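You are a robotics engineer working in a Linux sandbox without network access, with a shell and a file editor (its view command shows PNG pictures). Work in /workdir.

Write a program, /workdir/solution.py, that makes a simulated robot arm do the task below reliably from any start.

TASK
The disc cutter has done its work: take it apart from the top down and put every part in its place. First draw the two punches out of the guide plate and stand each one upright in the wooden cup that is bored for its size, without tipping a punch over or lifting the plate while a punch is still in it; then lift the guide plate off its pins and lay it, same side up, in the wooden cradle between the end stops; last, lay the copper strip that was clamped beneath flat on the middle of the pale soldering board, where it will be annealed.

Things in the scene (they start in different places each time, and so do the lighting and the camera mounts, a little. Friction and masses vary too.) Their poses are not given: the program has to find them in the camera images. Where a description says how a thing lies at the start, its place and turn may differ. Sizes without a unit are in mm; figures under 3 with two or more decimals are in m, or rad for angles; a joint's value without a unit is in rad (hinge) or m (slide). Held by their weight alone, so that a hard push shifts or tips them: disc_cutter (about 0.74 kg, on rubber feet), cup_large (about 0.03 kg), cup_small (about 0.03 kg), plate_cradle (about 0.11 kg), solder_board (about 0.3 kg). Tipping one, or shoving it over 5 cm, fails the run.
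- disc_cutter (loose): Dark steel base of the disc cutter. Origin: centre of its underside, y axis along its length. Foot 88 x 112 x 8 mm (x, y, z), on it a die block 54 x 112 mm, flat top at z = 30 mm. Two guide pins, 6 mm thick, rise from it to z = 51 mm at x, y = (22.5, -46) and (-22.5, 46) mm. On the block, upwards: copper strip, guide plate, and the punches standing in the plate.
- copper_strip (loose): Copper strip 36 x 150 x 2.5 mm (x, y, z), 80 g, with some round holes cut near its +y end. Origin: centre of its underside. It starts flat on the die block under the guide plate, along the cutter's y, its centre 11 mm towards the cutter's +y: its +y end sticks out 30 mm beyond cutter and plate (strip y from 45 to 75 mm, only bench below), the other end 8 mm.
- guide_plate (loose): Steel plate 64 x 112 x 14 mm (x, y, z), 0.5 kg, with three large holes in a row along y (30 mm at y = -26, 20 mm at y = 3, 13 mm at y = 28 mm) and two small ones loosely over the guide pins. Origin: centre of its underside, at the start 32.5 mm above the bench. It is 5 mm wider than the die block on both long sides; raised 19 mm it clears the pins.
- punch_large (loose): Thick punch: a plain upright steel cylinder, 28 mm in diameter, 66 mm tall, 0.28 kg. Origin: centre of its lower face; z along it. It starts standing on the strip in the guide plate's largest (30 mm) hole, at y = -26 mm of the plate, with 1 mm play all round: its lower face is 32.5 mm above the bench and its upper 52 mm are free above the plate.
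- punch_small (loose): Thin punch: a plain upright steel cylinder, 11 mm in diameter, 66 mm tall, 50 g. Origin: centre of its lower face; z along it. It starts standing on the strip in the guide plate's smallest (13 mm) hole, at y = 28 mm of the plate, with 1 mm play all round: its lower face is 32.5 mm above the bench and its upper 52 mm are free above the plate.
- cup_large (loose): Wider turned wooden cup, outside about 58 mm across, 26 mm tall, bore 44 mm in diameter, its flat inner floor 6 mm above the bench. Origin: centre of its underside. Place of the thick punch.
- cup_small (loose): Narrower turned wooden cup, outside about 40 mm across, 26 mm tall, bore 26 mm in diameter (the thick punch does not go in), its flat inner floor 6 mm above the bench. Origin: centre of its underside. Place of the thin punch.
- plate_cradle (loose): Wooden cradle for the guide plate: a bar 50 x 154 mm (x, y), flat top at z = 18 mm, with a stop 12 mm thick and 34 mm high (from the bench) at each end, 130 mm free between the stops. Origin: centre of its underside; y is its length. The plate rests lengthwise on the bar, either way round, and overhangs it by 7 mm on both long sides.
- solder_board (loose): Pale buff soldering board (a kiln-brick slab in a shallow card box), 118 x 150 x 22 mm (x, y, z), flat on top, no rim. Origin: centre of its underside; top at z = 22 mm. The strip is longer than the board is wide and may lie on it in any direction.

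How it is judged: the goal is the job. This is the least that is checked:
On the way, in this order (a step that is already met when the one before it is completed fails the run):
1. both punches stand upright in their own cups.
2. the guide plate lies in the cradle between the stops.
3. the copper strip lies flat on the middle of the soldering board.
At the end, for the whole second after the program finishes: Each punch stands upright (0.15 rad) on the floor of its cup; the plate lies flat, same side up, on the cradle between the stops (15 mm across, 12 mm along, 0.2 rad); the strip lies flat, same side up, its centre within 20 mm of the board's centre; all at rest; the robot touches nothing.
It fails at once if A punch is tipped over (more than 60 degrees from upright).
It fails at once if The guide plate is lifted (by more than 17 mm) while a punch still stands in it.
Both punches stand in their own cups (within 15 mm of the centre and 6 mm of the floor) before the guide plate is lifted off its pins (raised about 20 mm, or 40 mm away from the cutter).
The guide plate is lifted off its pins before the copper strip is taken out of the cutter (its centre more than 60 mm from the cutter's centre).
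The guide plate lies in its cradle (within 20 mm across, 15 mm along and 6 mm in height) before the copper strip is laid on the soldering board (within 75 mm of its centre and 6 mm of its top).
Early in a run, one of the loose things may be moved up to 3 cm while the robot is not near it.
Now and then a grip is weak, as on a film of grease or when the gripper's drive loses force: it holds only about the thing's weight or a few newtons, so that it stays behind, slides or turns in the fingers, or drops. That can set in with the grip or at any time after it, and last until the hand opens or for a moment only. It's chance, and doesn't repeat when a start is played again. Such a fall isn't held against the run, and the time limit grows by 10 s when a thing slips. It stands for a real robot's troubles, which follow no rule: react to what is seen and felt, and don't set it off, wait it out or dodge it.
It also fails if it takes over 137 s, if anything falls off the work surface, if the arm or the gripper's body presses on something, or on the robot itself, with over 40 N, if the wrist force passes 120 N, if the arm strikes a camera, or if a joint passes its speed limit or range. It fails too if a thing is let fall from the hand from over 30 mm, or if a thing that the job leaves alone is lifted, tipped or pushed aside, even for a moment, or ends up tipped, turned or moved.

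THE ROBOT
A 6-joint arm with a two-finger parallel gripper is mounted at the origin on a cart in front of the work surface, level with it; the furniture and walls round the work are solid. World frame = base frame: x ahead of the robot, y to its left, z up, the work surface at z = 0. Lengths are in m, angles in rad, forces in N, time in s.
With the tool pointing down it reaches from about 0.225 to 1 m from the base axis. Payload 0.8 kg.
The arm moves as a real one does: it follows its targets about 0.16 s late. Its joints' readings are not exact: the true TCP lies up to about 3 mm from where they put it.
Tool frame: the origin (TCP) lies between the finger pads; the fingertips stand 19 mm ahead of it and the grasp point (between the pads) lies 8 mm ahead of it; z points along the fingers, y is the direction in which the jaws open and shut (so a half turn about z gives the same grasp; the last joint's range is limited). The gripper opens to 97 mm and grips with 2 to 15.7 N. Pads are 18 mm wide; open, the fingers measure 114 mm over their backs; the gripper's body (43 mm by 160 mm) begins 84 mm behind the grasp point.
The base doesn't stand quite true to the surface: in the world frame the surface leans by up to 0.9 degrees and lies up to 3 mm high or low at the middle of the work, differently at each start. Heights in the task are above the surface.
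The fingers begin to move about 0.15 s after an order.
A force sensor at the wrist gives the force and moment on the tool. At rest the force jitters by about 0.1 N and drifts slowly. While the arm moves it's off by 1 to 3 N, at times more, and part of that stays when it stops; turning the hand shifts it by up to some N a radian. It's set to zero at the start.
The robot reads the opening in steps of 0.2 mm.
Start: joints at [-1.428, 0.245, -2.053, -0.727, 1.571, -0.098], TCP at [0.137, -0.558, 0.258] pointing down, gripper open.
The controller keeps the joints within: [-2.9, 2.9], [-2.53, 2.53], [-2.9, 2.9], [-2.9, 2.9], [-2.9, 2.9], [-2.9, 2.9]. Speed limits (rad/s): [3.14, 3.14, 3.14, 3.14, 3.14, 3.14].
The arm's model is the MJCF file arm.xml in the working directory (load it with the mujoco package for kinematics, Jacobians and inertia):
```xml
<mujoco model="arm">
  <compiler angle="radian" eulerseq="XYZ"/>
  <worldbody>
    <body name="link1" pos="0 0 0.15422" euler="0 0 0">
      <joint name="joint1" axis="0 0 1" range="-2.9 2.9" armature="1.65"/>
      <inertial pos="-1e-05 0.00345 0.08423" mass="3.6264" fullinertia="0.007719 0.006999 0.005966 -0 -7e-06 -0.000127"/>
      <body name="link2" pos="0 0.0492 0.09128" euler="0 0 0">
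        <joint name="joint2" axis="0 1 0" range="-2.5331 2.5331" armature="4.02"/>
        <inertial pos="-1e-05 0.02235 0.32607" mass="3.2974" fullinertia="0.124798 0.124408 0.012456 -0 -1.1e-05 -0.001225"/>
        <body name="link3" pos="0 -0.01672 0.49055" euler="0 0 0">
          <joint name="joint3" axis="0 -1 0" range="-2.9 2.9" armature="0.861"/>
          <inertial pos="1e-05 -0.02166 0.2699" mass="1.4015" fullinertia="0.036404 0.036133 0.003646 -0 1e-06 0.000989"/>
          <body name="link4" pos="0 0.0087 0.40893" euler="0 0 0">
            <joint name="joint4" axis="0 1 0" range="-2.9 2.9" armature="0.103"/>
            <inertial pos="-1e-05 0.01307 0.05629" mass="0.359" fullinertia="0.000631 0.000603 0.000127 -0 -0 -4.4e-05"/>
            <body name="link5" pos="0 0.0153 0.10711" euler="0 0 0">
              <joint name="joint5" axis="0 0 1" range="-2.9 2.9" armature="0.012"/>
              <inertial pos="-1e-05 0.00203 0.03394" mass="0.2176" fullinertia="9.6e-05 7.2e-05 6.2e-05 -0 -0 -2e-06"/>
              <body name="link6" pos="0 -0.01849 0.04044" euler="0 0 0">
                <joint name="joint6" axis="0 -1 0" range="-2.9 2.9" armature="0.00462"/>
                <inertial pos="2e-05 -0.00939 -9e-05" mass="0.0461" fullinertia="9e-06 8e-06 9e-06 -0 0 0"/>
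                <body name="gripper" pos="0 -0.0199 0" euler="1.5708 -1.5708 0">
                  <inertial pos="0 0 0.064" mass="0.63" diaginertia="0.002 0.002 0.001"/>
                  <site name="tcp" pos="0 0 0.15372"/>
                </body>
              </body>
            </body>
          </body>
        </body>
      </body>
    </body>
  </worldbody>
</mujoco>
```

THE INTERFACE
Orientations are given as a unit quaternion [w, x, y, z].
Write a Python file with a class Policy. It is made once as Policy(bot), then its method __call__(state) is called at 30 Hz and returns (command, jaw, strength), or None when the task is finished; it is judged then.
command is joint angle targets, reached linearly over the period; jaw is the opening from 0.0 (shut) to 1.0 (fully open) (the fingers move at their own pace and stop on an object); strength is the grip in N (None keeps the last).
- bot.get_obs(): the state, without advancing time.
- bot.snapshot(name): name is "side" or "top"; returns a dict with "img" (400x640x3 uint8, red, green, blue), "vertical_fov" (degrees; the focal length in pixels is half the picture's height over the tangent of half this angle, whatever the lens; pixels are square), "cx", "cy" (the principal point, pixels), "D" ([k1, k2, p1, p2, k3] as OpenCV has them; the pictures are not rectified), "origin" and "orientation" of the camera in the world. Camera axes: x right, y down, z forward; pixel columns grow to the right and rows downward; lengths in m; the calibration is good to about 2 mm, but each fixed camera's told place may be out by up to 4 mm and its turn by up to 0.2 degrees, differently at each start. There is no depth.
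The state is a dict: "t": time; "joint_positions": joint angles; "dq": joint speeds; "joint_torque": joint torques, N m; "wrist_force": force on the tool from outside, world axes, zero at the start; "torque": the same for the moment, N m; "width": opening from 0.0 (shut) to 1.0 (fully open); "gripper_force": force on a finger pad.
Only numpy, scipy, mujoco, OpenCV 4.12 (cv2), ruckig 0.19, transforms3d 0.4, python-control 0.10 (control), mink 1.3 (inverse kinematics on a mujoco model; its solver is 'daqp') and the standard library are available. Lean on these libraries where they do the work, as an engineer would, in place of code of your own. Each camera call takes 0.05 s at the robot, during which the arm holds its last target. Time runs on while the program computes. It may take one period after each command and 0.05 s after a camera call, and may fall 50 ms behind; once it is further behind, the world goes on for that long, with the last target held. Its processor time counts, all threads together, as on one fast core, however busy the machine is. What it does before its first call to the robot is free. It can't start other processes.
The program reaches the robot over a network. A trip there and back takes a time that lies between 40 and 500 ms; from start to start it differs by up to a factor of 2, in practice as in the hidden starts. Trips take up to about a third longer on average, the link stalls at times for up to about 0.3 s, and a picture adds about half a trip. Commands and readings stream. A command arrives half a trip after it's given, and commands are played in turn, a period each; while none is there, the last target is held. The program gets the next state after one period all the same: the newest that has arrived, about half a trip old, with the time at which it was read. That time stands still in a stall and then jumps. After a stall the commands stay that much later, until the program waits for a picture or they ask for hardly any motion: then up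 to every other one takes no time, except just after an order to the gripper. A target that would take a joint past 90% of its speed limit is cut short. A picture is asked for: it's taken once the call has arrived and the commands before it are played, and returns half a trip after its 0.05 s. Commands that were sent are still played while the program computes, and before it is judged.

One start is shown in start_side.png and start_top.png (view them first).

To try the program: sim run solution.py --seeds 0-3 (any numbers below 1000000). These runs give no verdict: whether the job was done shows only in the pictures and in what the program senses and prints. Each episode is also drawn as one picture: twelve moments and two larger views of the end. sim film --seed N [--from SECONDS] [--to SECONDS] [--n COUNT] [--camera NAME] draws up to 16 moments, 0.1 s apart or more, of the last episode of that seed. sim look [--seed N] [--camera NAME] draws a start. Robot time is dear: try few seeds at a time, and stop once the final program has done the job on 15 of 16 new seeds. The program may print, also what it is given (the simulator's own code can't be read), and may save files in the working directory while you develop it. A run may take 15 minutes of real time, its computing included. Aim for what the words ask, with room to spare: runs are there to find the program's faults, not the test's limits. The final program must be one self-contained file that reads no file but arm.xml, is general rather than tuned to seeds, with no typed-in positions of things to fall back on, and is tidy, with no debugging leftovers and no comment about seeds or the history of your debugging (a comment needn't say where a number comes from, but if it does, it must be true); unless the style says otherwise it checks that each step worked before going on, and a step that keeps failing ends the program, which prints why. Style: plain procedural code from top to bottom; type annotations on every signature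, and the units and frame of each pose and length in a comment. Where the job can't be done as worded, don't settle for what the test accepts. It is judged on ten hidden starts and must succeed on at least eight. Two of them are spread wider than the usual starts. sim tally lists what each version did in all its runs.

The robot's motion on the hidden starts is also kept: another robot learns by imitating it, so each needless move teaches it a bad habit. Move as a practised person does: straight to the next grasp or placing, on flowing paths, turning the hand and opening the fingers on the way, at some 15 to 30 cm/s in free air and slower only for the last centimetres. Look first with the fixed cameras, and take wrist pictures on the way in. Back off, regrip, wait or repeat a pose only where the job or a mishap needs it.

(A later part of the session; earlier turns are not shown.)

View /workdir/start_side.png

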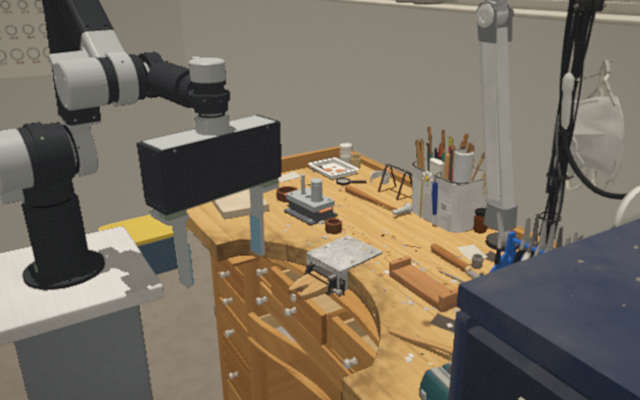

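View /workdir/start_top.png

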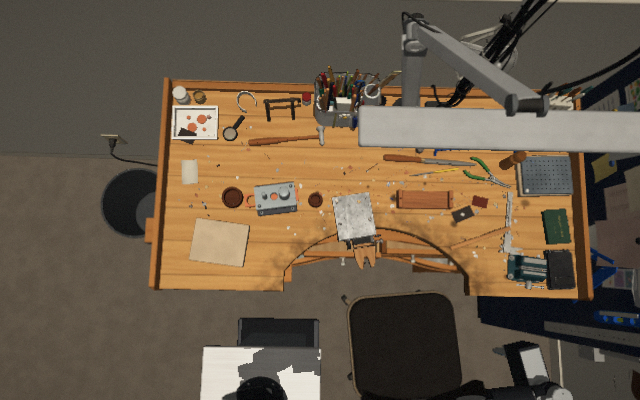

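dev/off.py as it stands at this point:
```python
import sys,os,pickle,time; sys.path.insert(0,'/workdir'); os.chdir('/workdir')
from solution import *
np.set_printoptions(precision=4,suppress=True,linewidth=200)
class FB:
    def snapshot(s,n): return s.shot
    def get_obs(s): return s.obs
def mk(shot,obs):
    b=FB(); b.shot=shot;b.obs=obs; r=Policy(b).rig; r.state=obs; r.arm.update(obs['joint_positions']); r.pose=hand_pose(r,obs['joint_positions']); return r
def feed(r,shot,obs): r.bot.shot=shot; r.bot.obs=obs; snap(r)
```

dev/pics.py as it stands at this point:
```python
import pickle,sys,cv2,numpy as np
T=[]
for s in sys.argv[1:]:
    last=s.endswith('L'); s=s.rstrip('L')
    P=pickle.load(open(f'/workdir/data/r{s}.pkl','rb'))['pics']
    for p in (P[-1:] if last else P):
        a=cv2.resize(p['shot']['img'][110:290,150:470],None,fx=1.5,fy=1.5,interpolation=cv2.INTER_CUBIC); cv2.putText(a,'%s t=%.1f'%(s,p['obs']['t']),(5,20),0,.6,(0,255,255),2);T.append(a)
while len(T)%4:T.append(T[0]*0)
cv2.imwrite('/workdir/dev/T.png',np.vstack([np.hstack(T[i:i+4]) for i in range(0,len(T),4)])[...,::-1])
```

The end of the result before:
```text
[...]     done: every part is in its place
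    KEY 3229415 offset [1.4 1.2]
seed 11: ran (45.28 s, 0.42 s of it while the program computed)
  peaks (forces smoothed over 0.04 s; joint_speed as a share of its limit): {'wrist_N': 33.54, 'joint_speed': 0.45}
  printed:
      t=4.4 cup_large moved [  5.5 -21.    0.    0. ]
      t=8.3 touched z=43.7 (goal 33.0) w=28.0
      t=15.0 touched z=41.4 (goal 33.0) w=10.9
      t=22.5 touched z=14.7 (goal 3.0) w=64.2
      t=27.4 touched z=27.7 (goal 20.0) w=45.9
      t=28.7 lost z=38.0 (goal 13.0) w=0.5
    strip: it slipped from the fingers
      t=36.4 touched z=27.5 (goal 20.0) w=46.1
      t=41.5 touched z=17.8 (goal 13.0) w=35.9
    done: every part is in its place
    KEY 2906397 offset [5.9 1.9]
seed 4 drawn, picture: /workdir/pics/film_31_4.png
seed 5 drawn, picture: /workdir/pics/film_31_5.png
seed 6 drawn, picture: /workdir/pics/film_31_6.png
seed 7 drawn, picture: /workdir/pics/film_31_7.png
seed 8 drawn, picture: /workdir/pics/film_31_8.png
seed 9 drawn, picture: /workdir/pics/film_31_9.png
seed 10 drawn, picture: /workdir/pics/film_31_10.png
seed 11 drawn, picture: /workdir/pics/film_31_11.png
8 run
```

```bash
cd /workdir/dev; python - <<'E'
import pickle,numpy as np
for s,a,b in((6,27.2,28.1),(8,28.0,28.8),(11,28.0,28.7),(7,27.0,27.9),(7,29.5,30.7),(9,27.9,28.6)):
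  D=pickle.load(open(f'../data/r{s}.pkl','rb')); print(s)
  for l in D['log']:
    if a<l[0]['t']<b: print('%.2f cmd %.1f z %.2f'%(l[0]['t'],l[1][2]*1e3,l[3][2]*1e3),((l[3]-l[1])[:2]*1e3).round(1),l[0]['wrist_force'].round(1),'%.1f %.1f'%(l[0]['width']*97,l[0]['gripper_force']))
from off import *
T=[]
for s,i in((4,7),(4,9),(6,7),(6,9),(7,-1),(8,9),(9,7),(9,-1),(11,9),(2,7),(0,-1),(5,-1)):
    P=pickle.load(open(f'data/r{s}.pkl','rb'))['pics']; p=P[i]; im=p['shot']['img'][130:280,170:470]
    L=np.log(im.astype(np.float32)+4); L-=np.median(L.reshape(-1,3),0)
    a=cv2.applyColorMap(np.clip((L[...,0]-L[...,1]+.2)/.6*255,0,255).astype(np.uint8),cv2.COLORMAP_TURBO)
    a=cv2.resize(np.vstack([im[...,::-1],a]),None,fx=1.6,fy=1.6,interpolation=cv2.INTER_CUBIC); cv2.putText(a,'%d %.1f'%(s,p['obs']['t']),(5,20),0,.6,(255,0,0),2);T.append(a)
cv2.imwrite('dev/T.png',np.vstack([np.hstack(T[i:i+4]) for i in range(0,12,4)]))
E
```

View /workdir/dev/T.png

```text
6
27.23 cmd 38.1 z 33.61 [ 0.4 -0. ] [-4.3  0.3 13.2] 46.1 6.5
27.27 cmd 38.5 z 33.61 [ 0.3 -0. ] [-4.2  0.4 13.5] 46.1 6.6
27.30 cmd 38.9 z 33.60 [ 0.3 -0. ] [-4.2  0.4 13.6] 45.9 6.6
27.32 cmd 39.3 z 33.60 [ 0.3 -0. ] [-4.3  0.3 13.7] 45.9 6.7
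27.36 cmd 39.7 z 33.59 [ 0.2 -0. ] [-4.2  0.3 13.5] 45.9 6.6
27.38 cmd 40.1 z 33.60 [ 0.2 -0. ] [-4.4  0.3 13. ] 45.7 6.4
27.40 cmd 40.5 z 33.60 [ 0.1 -0. ] [-4.2  0.3 12.3] 45.5 6.1
27.43 cmd 40.9 z 33.60 [-0.1  0. ] [-4.3  0.3 10.6] 45.2 5.3
27.50 cmd 41.3 z 33.59 [-0.6  0. ] [-4.2 -0.   6.5] 44.3 3.3
27.52 cmd 41.7 z 33.60 [-0.7  0.1] [-4.4 -0.1  5.1] 43.8 2.5
27.56 cmd 41.7 z 33.77 [-0.7  0.1] [ 0.5 -0.3 -0.8] 36.4 0.1
27.61 cmd 41.9 z 34.09 [-0.8  0.1] [ 1.  -0.1 -0.8] 35.9 2.5
27.64 cmd 42.4 z 34.52 [-0.9  0.1] [ 0.8 -0.2 -0.8] 35.9 2.5
27.68 cmd 43.2 z 35.23 [-0.8  0.1] [ 1.  -0.4 -0.9] 35.9 2.5
27.71 cmd 44.3 z 36.08 [-0.6  0.1] [ 0.4 -0.3 -1.1] 35.9 2.5
27.73 cmd 45.5 z 36.74 [-0.5  0.1] [-0.1 -0.4 -1. ] 35.9 2.5
27.77 cmd 46.9 z 37.58 [-0.5  0.1] [-0.5 -0.3 -0. ] 34.6 18.0
27.80 cmd 48.4 z 38.33 [-0.5  0.1] [-0.9  0.1 -0.9] 34.1 15.2
27.83 cmd 50.4 z 39.04 [-0.4  0.1] [-1.6 -0.  -1.1] 34.1 15.0
27.86 cmd 52.7 z 39.54 [-0.3  0. ] [-1.7 -0.1 -1.4] 34.1 14.9
27.89 cmd 55.1 z 40.29 [0. 0.] [ 1.  -0.1 -0.5] 27.1 0.0
27.94 cmd 57.3 z 41.38 [ 0.4 -0.1] [ 1.1 -0.7  0.3] 12.3 0.0
27.98 cmd 59.2 z 42.01 [ 0.3 -0. ] [ 0.6 -0.6 -0.2] 6.2 0.0
28.01 cmd 60.8 z 42.75 [0.3 0. ] [ 0.9 -0.3 -0.2] 3.0 0.0
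28.04 cmd 61.9 z 43.65 [0.2 0.1] [ 0.8 -0.7 -0.3] 1.6 0.0
28.07 cmd 62.6 z 44.43 [0.2 0.2] [ 0.6 -0.2 -0.1] 0.9 0.0
8
28.02 cmd 34.2 z 29.70 [0.8 0.2] [-1.8  6.  14. ] 47.6 6.9
28.06 cmd 34.6 z 29.70 [0.8 0.2] [-1.7  5.9 14. ] 47.6 7.0
28.08 cmd 35.0 z 29.69 [0.8 0.2] [-1.7  5.8 14.1] 47.5 7.0
28.12 cmd 35.4 z 29.68 [0.8 0.2] [-1.7  5.9 14. ] 47.5 7.0
28.15 cmd 35.8 z 29.70 [0.8 0.2] [-1.8  5.8 13.7] 47.5 6.8
28.17 cmd 36.2 z 29.69 [0.7 0.2] [-1.5  5.6 13.3] 47.3 6.6
28.20 cmd 36.6 z 29.70 [0.6 0.1] [-1.5  5.1 12.1] 47.1 6.0
28.27 cmd 37.0 z 29.71 [0.2 0.1] [-1.3  4.6  9. ] 46.2 4.5
28.28 cmd 37.4 z 29.72 [0.1 0.1] [-1.4  4.5  8.1] 46.1 4.1
28.32 cmd 37.7 z 29.72 [-0.1  0. ] [-1.4  4.1  6.7] 45.7 3.3
28.36 cmd 38.1 z 29.74 [-0.4 -0. ] [-1.   4.1  4.5] 45.2 2.3
28.39 cmd 38.5 z 29.91 [-0.2  0.1] [4.  5.6 0. ] 38.0 0.1
28.42 cmd 38.6 z 29.99 [-0.3  0. ] [ 4.2  4.8 -1. ] 35.9 2.5
28.45 cmd 38.8 z 30.23 [-0.5  0. ] [ 3.7  5.8 -1.2] 35.9 2.5
28.50 cmd 39.3 z 31.16 [-0.5  0. ] [ 3.6  5.5 -1.3] 35.9 2.5
28.52 cmd 40.1 z 31.83 [-0.4  0. ] [ 3.9  5.4 -1.6] 35.9 2.5
28.56 cmd 41.1 z 32.83 [-0.2  0. ] [ 3.8  5.3 -1.3] 35.9 2.5
28.59 cmd 42.3 z 33.86 [-0.  0.] [ 4.1  5.5 -0.7] 35.7 2.3
28.62 cmd 43.6 z 34.72 [0.2 0.1] [4.1 5.5 0.3] 28.3 0.0
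28.66 cmd 44.7 z 35.94 [0.4 0.1] [ 3.8  5.6 -0.2] 16.0 0.0
28.69 cmd 45.8 z 36.77 [0.6 0.1] [3.5 5.3 0. ] 7.9 0.0
28.73 cmd 46.7 z 37.63 [0.7 0.1] [ 3.5  5.1 -0.3] 3.3 0.0
28.77 cmd 47.6 z 38.19 [0.7 0.1] [ 3.6  5.3 -0.2] 1.6 0.0
28.78 cmd 48.2 z 38.47 [0.7 0.1] [ 3.3  5.3 -0.1] 1.2 0.0
11
28.02 cmd 33.7 z 27.65 [ 0.3 -0.1] [ 3.6 -1.2  7.6] 44.8 3.7
28.05 cmd 34.1 z 27.69 [ 0.1 -0.1] [ 3.7 -1.2  6.2] 45.2 3.0
28.09 cmd 34.5 z 27.77 [-0.2  0. ] [ 4.1 -1.   4.8] 45.7 2.2
28.09 cmd 34.9 z 27.77 [-0.2  0. ] [ 4.1 -1.   4.8] 45.7 2.2
28.09 cmd 35.3 z 27.77 [-0.2  0. ] [ 4.1 -1.   4.8] 45.7 2.2
28.19 cmd 35.3 z 27.94 [-1.2  0.3] [ 1.6 -0.5  1.9] 36.0 2.4
28.23 cmd 35.5 z 28.04 [-1.7  0.3] [ 0.9 -0.9 -0.6] 35.9 2.5
28.26 cmd 36.0 z 28.43 [-1.9  0.4] [ 0.9 -0.8 -0.7] 35.9 2.5
28.29 cmd 36.8 z 29.02 [-1.8  0.4] [ 0.5 -0.2 -0.8] 35.9 2.5
28.31 cmd 37.9 z 29.34 [-1.8  0.4] [ 0.3 -0.1 -0.4] 35.9 2.5
28.34 cmd 39.1 z 29.99 [-1.7  0.4] [ 0.2 -0.  -0.8] 35.9 2.5
28.39 cmd 40.5 z 30.97 [-1.5  0.4] [-0.4  0.1 -0.9] 35.9 2.5
28.41 cmd 42.0 z 31.31 [-1.5  0.3] [-0.1 -0.1 -1. ] 35.0 17.4
28.43 cmd 44.0 z 31.85 [-1.3  0.3] [ 0.2 -0.1 -1.1] 34.5 21.4
28.49 cmd 46.1 z 33.20 [-0.9 -0. ] [ 1.5 -1.   0.8] 27.1 1.1
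28.52 cmd 48.3 z 33.75 [-0.9 -0. ] [-0.2 -0.7  0.4] 17.2 0.4
28.56 cmd 50.3 z 34.09 [-1.   0.1] [-1.2  0.4 -0.3] 8.6 0.0
28.58 cmd 51.9 z 34.45 [-1.   0.1] [-0.9  0.4  0.1] 5.1 0.0
28.62 cmd 53.2 z 34.97 [-1.   0.1] [-1.   0.4 -0.2] 2.5 0.0
28.66 cmd 54.1 z 35.80 [-1.   0.1] [-0.9  0.4 -0.4] 1.1 0.0
28.69 cmd 54.5 z 36.68 [-1.   0.1] [-0.7  0.4 -0.2] 0.5 0.0
7
27.02 cmd 39.9 z 33.41 [ 0.4 -0.1] [-7.7 -0.7 12.9] 46.4 6.5
27.07 cmd 40.3 z 33.41 [ 0.2 -0. ] [-7.7 -0.6 11.3] 45.9 5.7
27.10 cmd 40.7 z 33.41 [ 0. -0.] [-7.8 -0.5  9.7] 45.5 4.9
27.11 cmd 41.1 z 33.40 [-0.  0.] [-7.5 -0.4  9.2] 45.5 4.6
27.14 cmd 41.5 z 33.44 [-0.2  0. ] [-6.1 -0.5  6.5] 45.2 3.3
27.18 cmd 41.9 z 33.49 [-0.3  0. ] [-4.5 -0.3  3.5] 44.8 2.1
27.23 cmd 41.9 z 33.87 [0. 0.] [-1.8 -0.9  0.4] 35.9 2.9
27.25 cmd 42.1 z 33.94 [-0.3  0. ] [-2.  -0.7  0. ] 36.0 2.5
27.28 cmd 42.6 z 34.13 [-0.6  0. ] [-2.8 -0.9 -1.3] 35.9 2.5
27.33 cmd 43.4 z 35.13 [-0.6  0. ] [-2.8 -0.8 -0.9] 35.9 2.5
27.37 cmd 44.5 z 36.02 [-0.4  0. ] [-2.8 -1.  -0.9] 35.9 2.5
27.38 cmd 45.7 z 36.48 [-0.4  0. ] [-2.8 -0.9 -0.8] 35.9 2.5
27.42 cmd 47.1 z 37.39 [-0.2  0. ] [-3.4 -0.8 -1. ] 35.2 16.1
27.44 cmd 48.6 z 38.05 [-0.2 -0. ] [-3.4 -0.5 -1.2] 35.0 15.7
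27.47 cmd 50.6 z 38.68 [-0.1 -0. ] [-4.  -0.5 -1.1] 35.0 15.7
27.50 cmd 53.2 z 39.47 [ 0. -0.] [-4.4 -0.2 -1.1] 35.0 15.4
27.54 cmd 56.6 z 40.24 [ 0.1 -0. ] [-4.5 -0.5 -1.2] 35.0 15.4
27.57 cmd 60.4 z 40.73 [ 0.1 -0. ] [-4.8 -0.5 -1.3] 35.0 15.4
27.62 cmd 64.7 z 41.29 [ 0.2 -0. ] [-4.6 -0.3 -1.2] 35.0 15.4
27.66 cmd 69.1 z 41.95 [ 0.2 -0. ] [-4.6 -0.6 -1.6] 35.0 15.4
27.69 cmd 73.7 z 42.68 [ 0.2 -0. ] [-4.6 -0.6 -1.4] 35.0 15.4
27.72 cmd 78.0 z 43.33 [0.1 0. ] [-4.7 -0.4 -1.2] 35.0 15.4
27.75 cmd 82.2 z 44.39 [0.2 0.2] [-4.8 -0.6 -1.2] 35.0 15.4
27.79 cmd 85.8 z 45.99 [0.2 0.7] [-4.5 -0.8 -1.3] 35.0 15.4
27.82 cmd 88.8 z 47.54 [0.2 1.6] [-4.  -0.4 -1.1] 35.0 15.4
27.86 cmd 91.1 z 49.43 [0.3 3.2] [-3.9 -0.6 -1.2] 35.0 15.4
27.86 cmd 92.6 z 49.43 [0.5 5.6] [-3.9 -0.6 -1.2] 35.0 15.4
27.86 cmd 93.5 z 49.43 [0.9 9. ] [-3.9 -0.6 -1.2] 35.0 15.4
7
29.53 cmd 87.0 z 100.39 [ 8.4 72.6] [-1.8 -1.7 -1.1] 35.0 15.0
29.57 cmd 83.5 z 100.44 [ 7.5 64.1] [-2.6 -1.6 -0.7] 35.0 15.0
29.60 cmd 79.5 z 100.48 [ 6.6 55.4] [-3.3 -1.9  0.4] 35.0 15.0
29.63 cmd 75.0 z 100.52 [ 5.7 46.8] [-3.4 -1.9 -0.9] 35.0 15.0
29.67 cmd 70.4 z 100.55 [ 4.8 38.7] [-3.4 -2.2 -0.8] 35.0 15.0
29.70 cmd 65.7 z 100.57 [ 4.  31.1] [-2.4 -1.6 -0.5] 35.0 15.0
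29.73 cmd 61.1 z 100.55 [ 3.3 24.3] [-2.9 -2.2 -0.5] 35.0 15.0
29.77 cmd 56.8 z 100.42 [ 2.6 18.2] [-3.  -2.3 -0.4] 35.0 15.0
29.80 cmd 53.0 z 100.09 [ 2.1 13.1] [-3.1 -1.8 -0.9] 35.0 15.0
29.82 cmd 49.6 z 99.58 [1.8 9.8] [-2.8 -1.8 -0.5] 35.0 15.0
29.86 cmd 46.8 z 98.29 [1.5 6.3] [-3.2 -1.8 -0.5] 35.0 15.0
29.89 cmd 44.4 z 95.93 [1.  3.9] [-2.5 -2.  -0.6] 35.0 15.0
29.93 cmd 42.2 z 92.67 [0.5 2.4] [-3.  -1.8 -0.5] 35.0 15.0
29.96 cmd 40.2 z 88.93 [0.4 1.3] [-2.6 -1.8  0.2] 35.0 15.0
30.00 cmd 38.3 z 83.45 [0.2 0.5] [-2.6 -1.3 -0.2] 35.0 15.0
30.03 cmd 36.6 z 78.70 [0.3 0.2] [-2.2 -0.9 -0.4] 35.0 15.0
30.06 cmd 35.0 z 75.04 [0.4 0.1] [-2.2 -0.2 -0.4] 35.0 15.0
30.09 cmd 33.3 z 70.16 [ 0.5 -0.1] [-3.1 -0.8 -1. ] 35.0 15.0
30.11 cmd 31.7 z 67.75 [ 0.6 -0.1] [-2.7 -0.8 -0.9] 35.0 15.0
30.14 cmd 30.4 z 63.06 [ 0.7 -0.3] [-3.  -1.9 -0.6] 35.0 15.0
30.18 cmd 29.6 z 57.64 [ 0.8 -0.3] [-2.6 -1.2 -1.1] 35.0 15.0
30.22 cmd 29.1 z 53.79 [ 0.9 -0.4] [-2.5 -1.4 -1.3] 35.0 15.0
30.25 cmd 28.7 z 50.43 [ 0.9 -0.5] [-2.3 -1.4 -0.4] 35.0 15.0
30.28 cmd 28.4 z 47.49 [ 1.  -0.5] [-2.6 -1.3 -0.4] 35.0 15.0
30.33 cmd 28.1 z 43.84 [ 1.2 -0.6] [-2.8 -1.6 -0.5] 35.0 15.0
30.37 cmd 27.8 z 41.79 [ 1.2 -0.7] [-2.5 -1.9 -1.3] 35.0 15.0
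30.40 cmd 27.5 z 39.95 [ 1.3 -0.8] [-2.9 -1.1 -0.6] 35.0 15.0
30.43 cmd 27.2 z 38.25 [ 1.4 -0.9] [-2.9 -1.   0.1] 35.5 2.4
30.46 cmd 27.0 z 37.10 [ 1.6 -0.9] [-2.8 -1.2  0.7] 30.4 0.0
30.49 cmd 26.7 z 35.58 [ 1.6 -1. ] [-2.5 -1.6  0.6] 20.6 0.0
30.52 cmd 26.6 z 34.51 [ 1.6 -1. ] [-2.3 -1.5  0.2] 13.2 0.0
30.55 cmd 26.4 z 33.20 [ 1.6 -1. ] [-2.5 -1.3 -0.1] 6.5 0.0
30.60 cmd 26.3 z 31.63 [ 1.6 -0.9] [-2.6 -1.4 -0.1] 2.3 0.0
30.63 cmd 26.2 z 30.89 [ 1.6 -0.9] [-2.6 -1.1  0.1] 1.1 0.0
30.65 cmd 26.2 z 30.60 [ 1.6 -0.9] [-2.6 -1.   0. ] 0.9 0.0
30.68 cmd 26.2 z 30.23 [ 1.6 -0.9] [-2.7 -1.1  0. ] 0.5 0.0
9
27.91 cmd 36.4 z 29.43 [-1.2 -0.2] [-8.1 -1.1  9.6] 43.6 4.9
27.93 cmd 36.8 z 29.44 [-1.4 -0.3] [-8.  -1.6  8.2] 43.1 4.2
27.98 cmd 37.2 z 29.47 [-1.8 -0.3] [-7.8 -2.3  5.4] 42.4 2.7
28.00 cmd 37.6 z 29.51 [-1.9 -0.2] [-7.1 -1.   4.2] 41.1 2.2
28.03 cmd 37.6 z 29.63 [-1.9  0.1] [-3.5  1.3 -0.3] 35.9 2.4
28.07 cmd 37.8 z 29.83 [-2.   0.2] [-3.5  0.8 -1.4] 35.9 2.5
28.09 cmd 38.3 z 30.03 [-2.1  0.3] [-3.5  0.7 -1.5] 35.9 2.5
28.12 cmd 39.1 z 30.59 [-2.   0.3] [-3.2  0.6 -1.5] 35.9 2.5
28.17 cmd 40.2 z 31.56 [-1.9  0.3] [-3.4  0.8 -0.9] 35.9 2.5
28.22 cmd 41.4 z 32.90 [-1.7  0.3] [-3.6  0.7 -1.1] 35.0 15.7
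28.25 cmd 42.8 z 33.80 [-1.5  0.3] [-3.5  0.8 -1.4] 35.0 15.7
28.27 cmd 44.3 z 34.23 [-1.4  0.3] [-3.3  0.8 -1.4] 35.0 15.7
28.30 cmd 46.3 z 35.03 [-1.2  0.3] [-3.1  0.8 -1.3] 35.0 15.7
28.35 cmd 48.7 z 35.99 [-1.   0.3] [-3.3  0.8 -1.2] 35.0 15.7
28.38 cmd 51.6 z 36.60 [-1.   0.3] [-3.3  0.8 -1.2] 35.0 15.7
28.39 cmd 54.9 z 36.75 [-1.   0.3] [-3.2  1.  -1.2] 35.0 15.7
28.43 cmd 58.2 z 37.45 [-1.   0.3] [-3.4  0.8 -1.2] 35.0 15.7
28.48 cmd 61.6 z 38.79 [-1.   0.2] [-3.4  0.6 -1.2] 35.0 15.7
28.52 cmd 64.7 z 40.21 [-0.8 -0.1] [-3.3  0.4 -1.4] 35.0 15.7
28.53 cmd 67.5 z 40.86 [-0.5 -0.9] [-3.3  0.3 -1.8] 35.0 15.7
28.57 cmd 69.8 z 42.33 [-0.  -2.3] [-3.1  0.8 -2.2] 35.0 15.7
```

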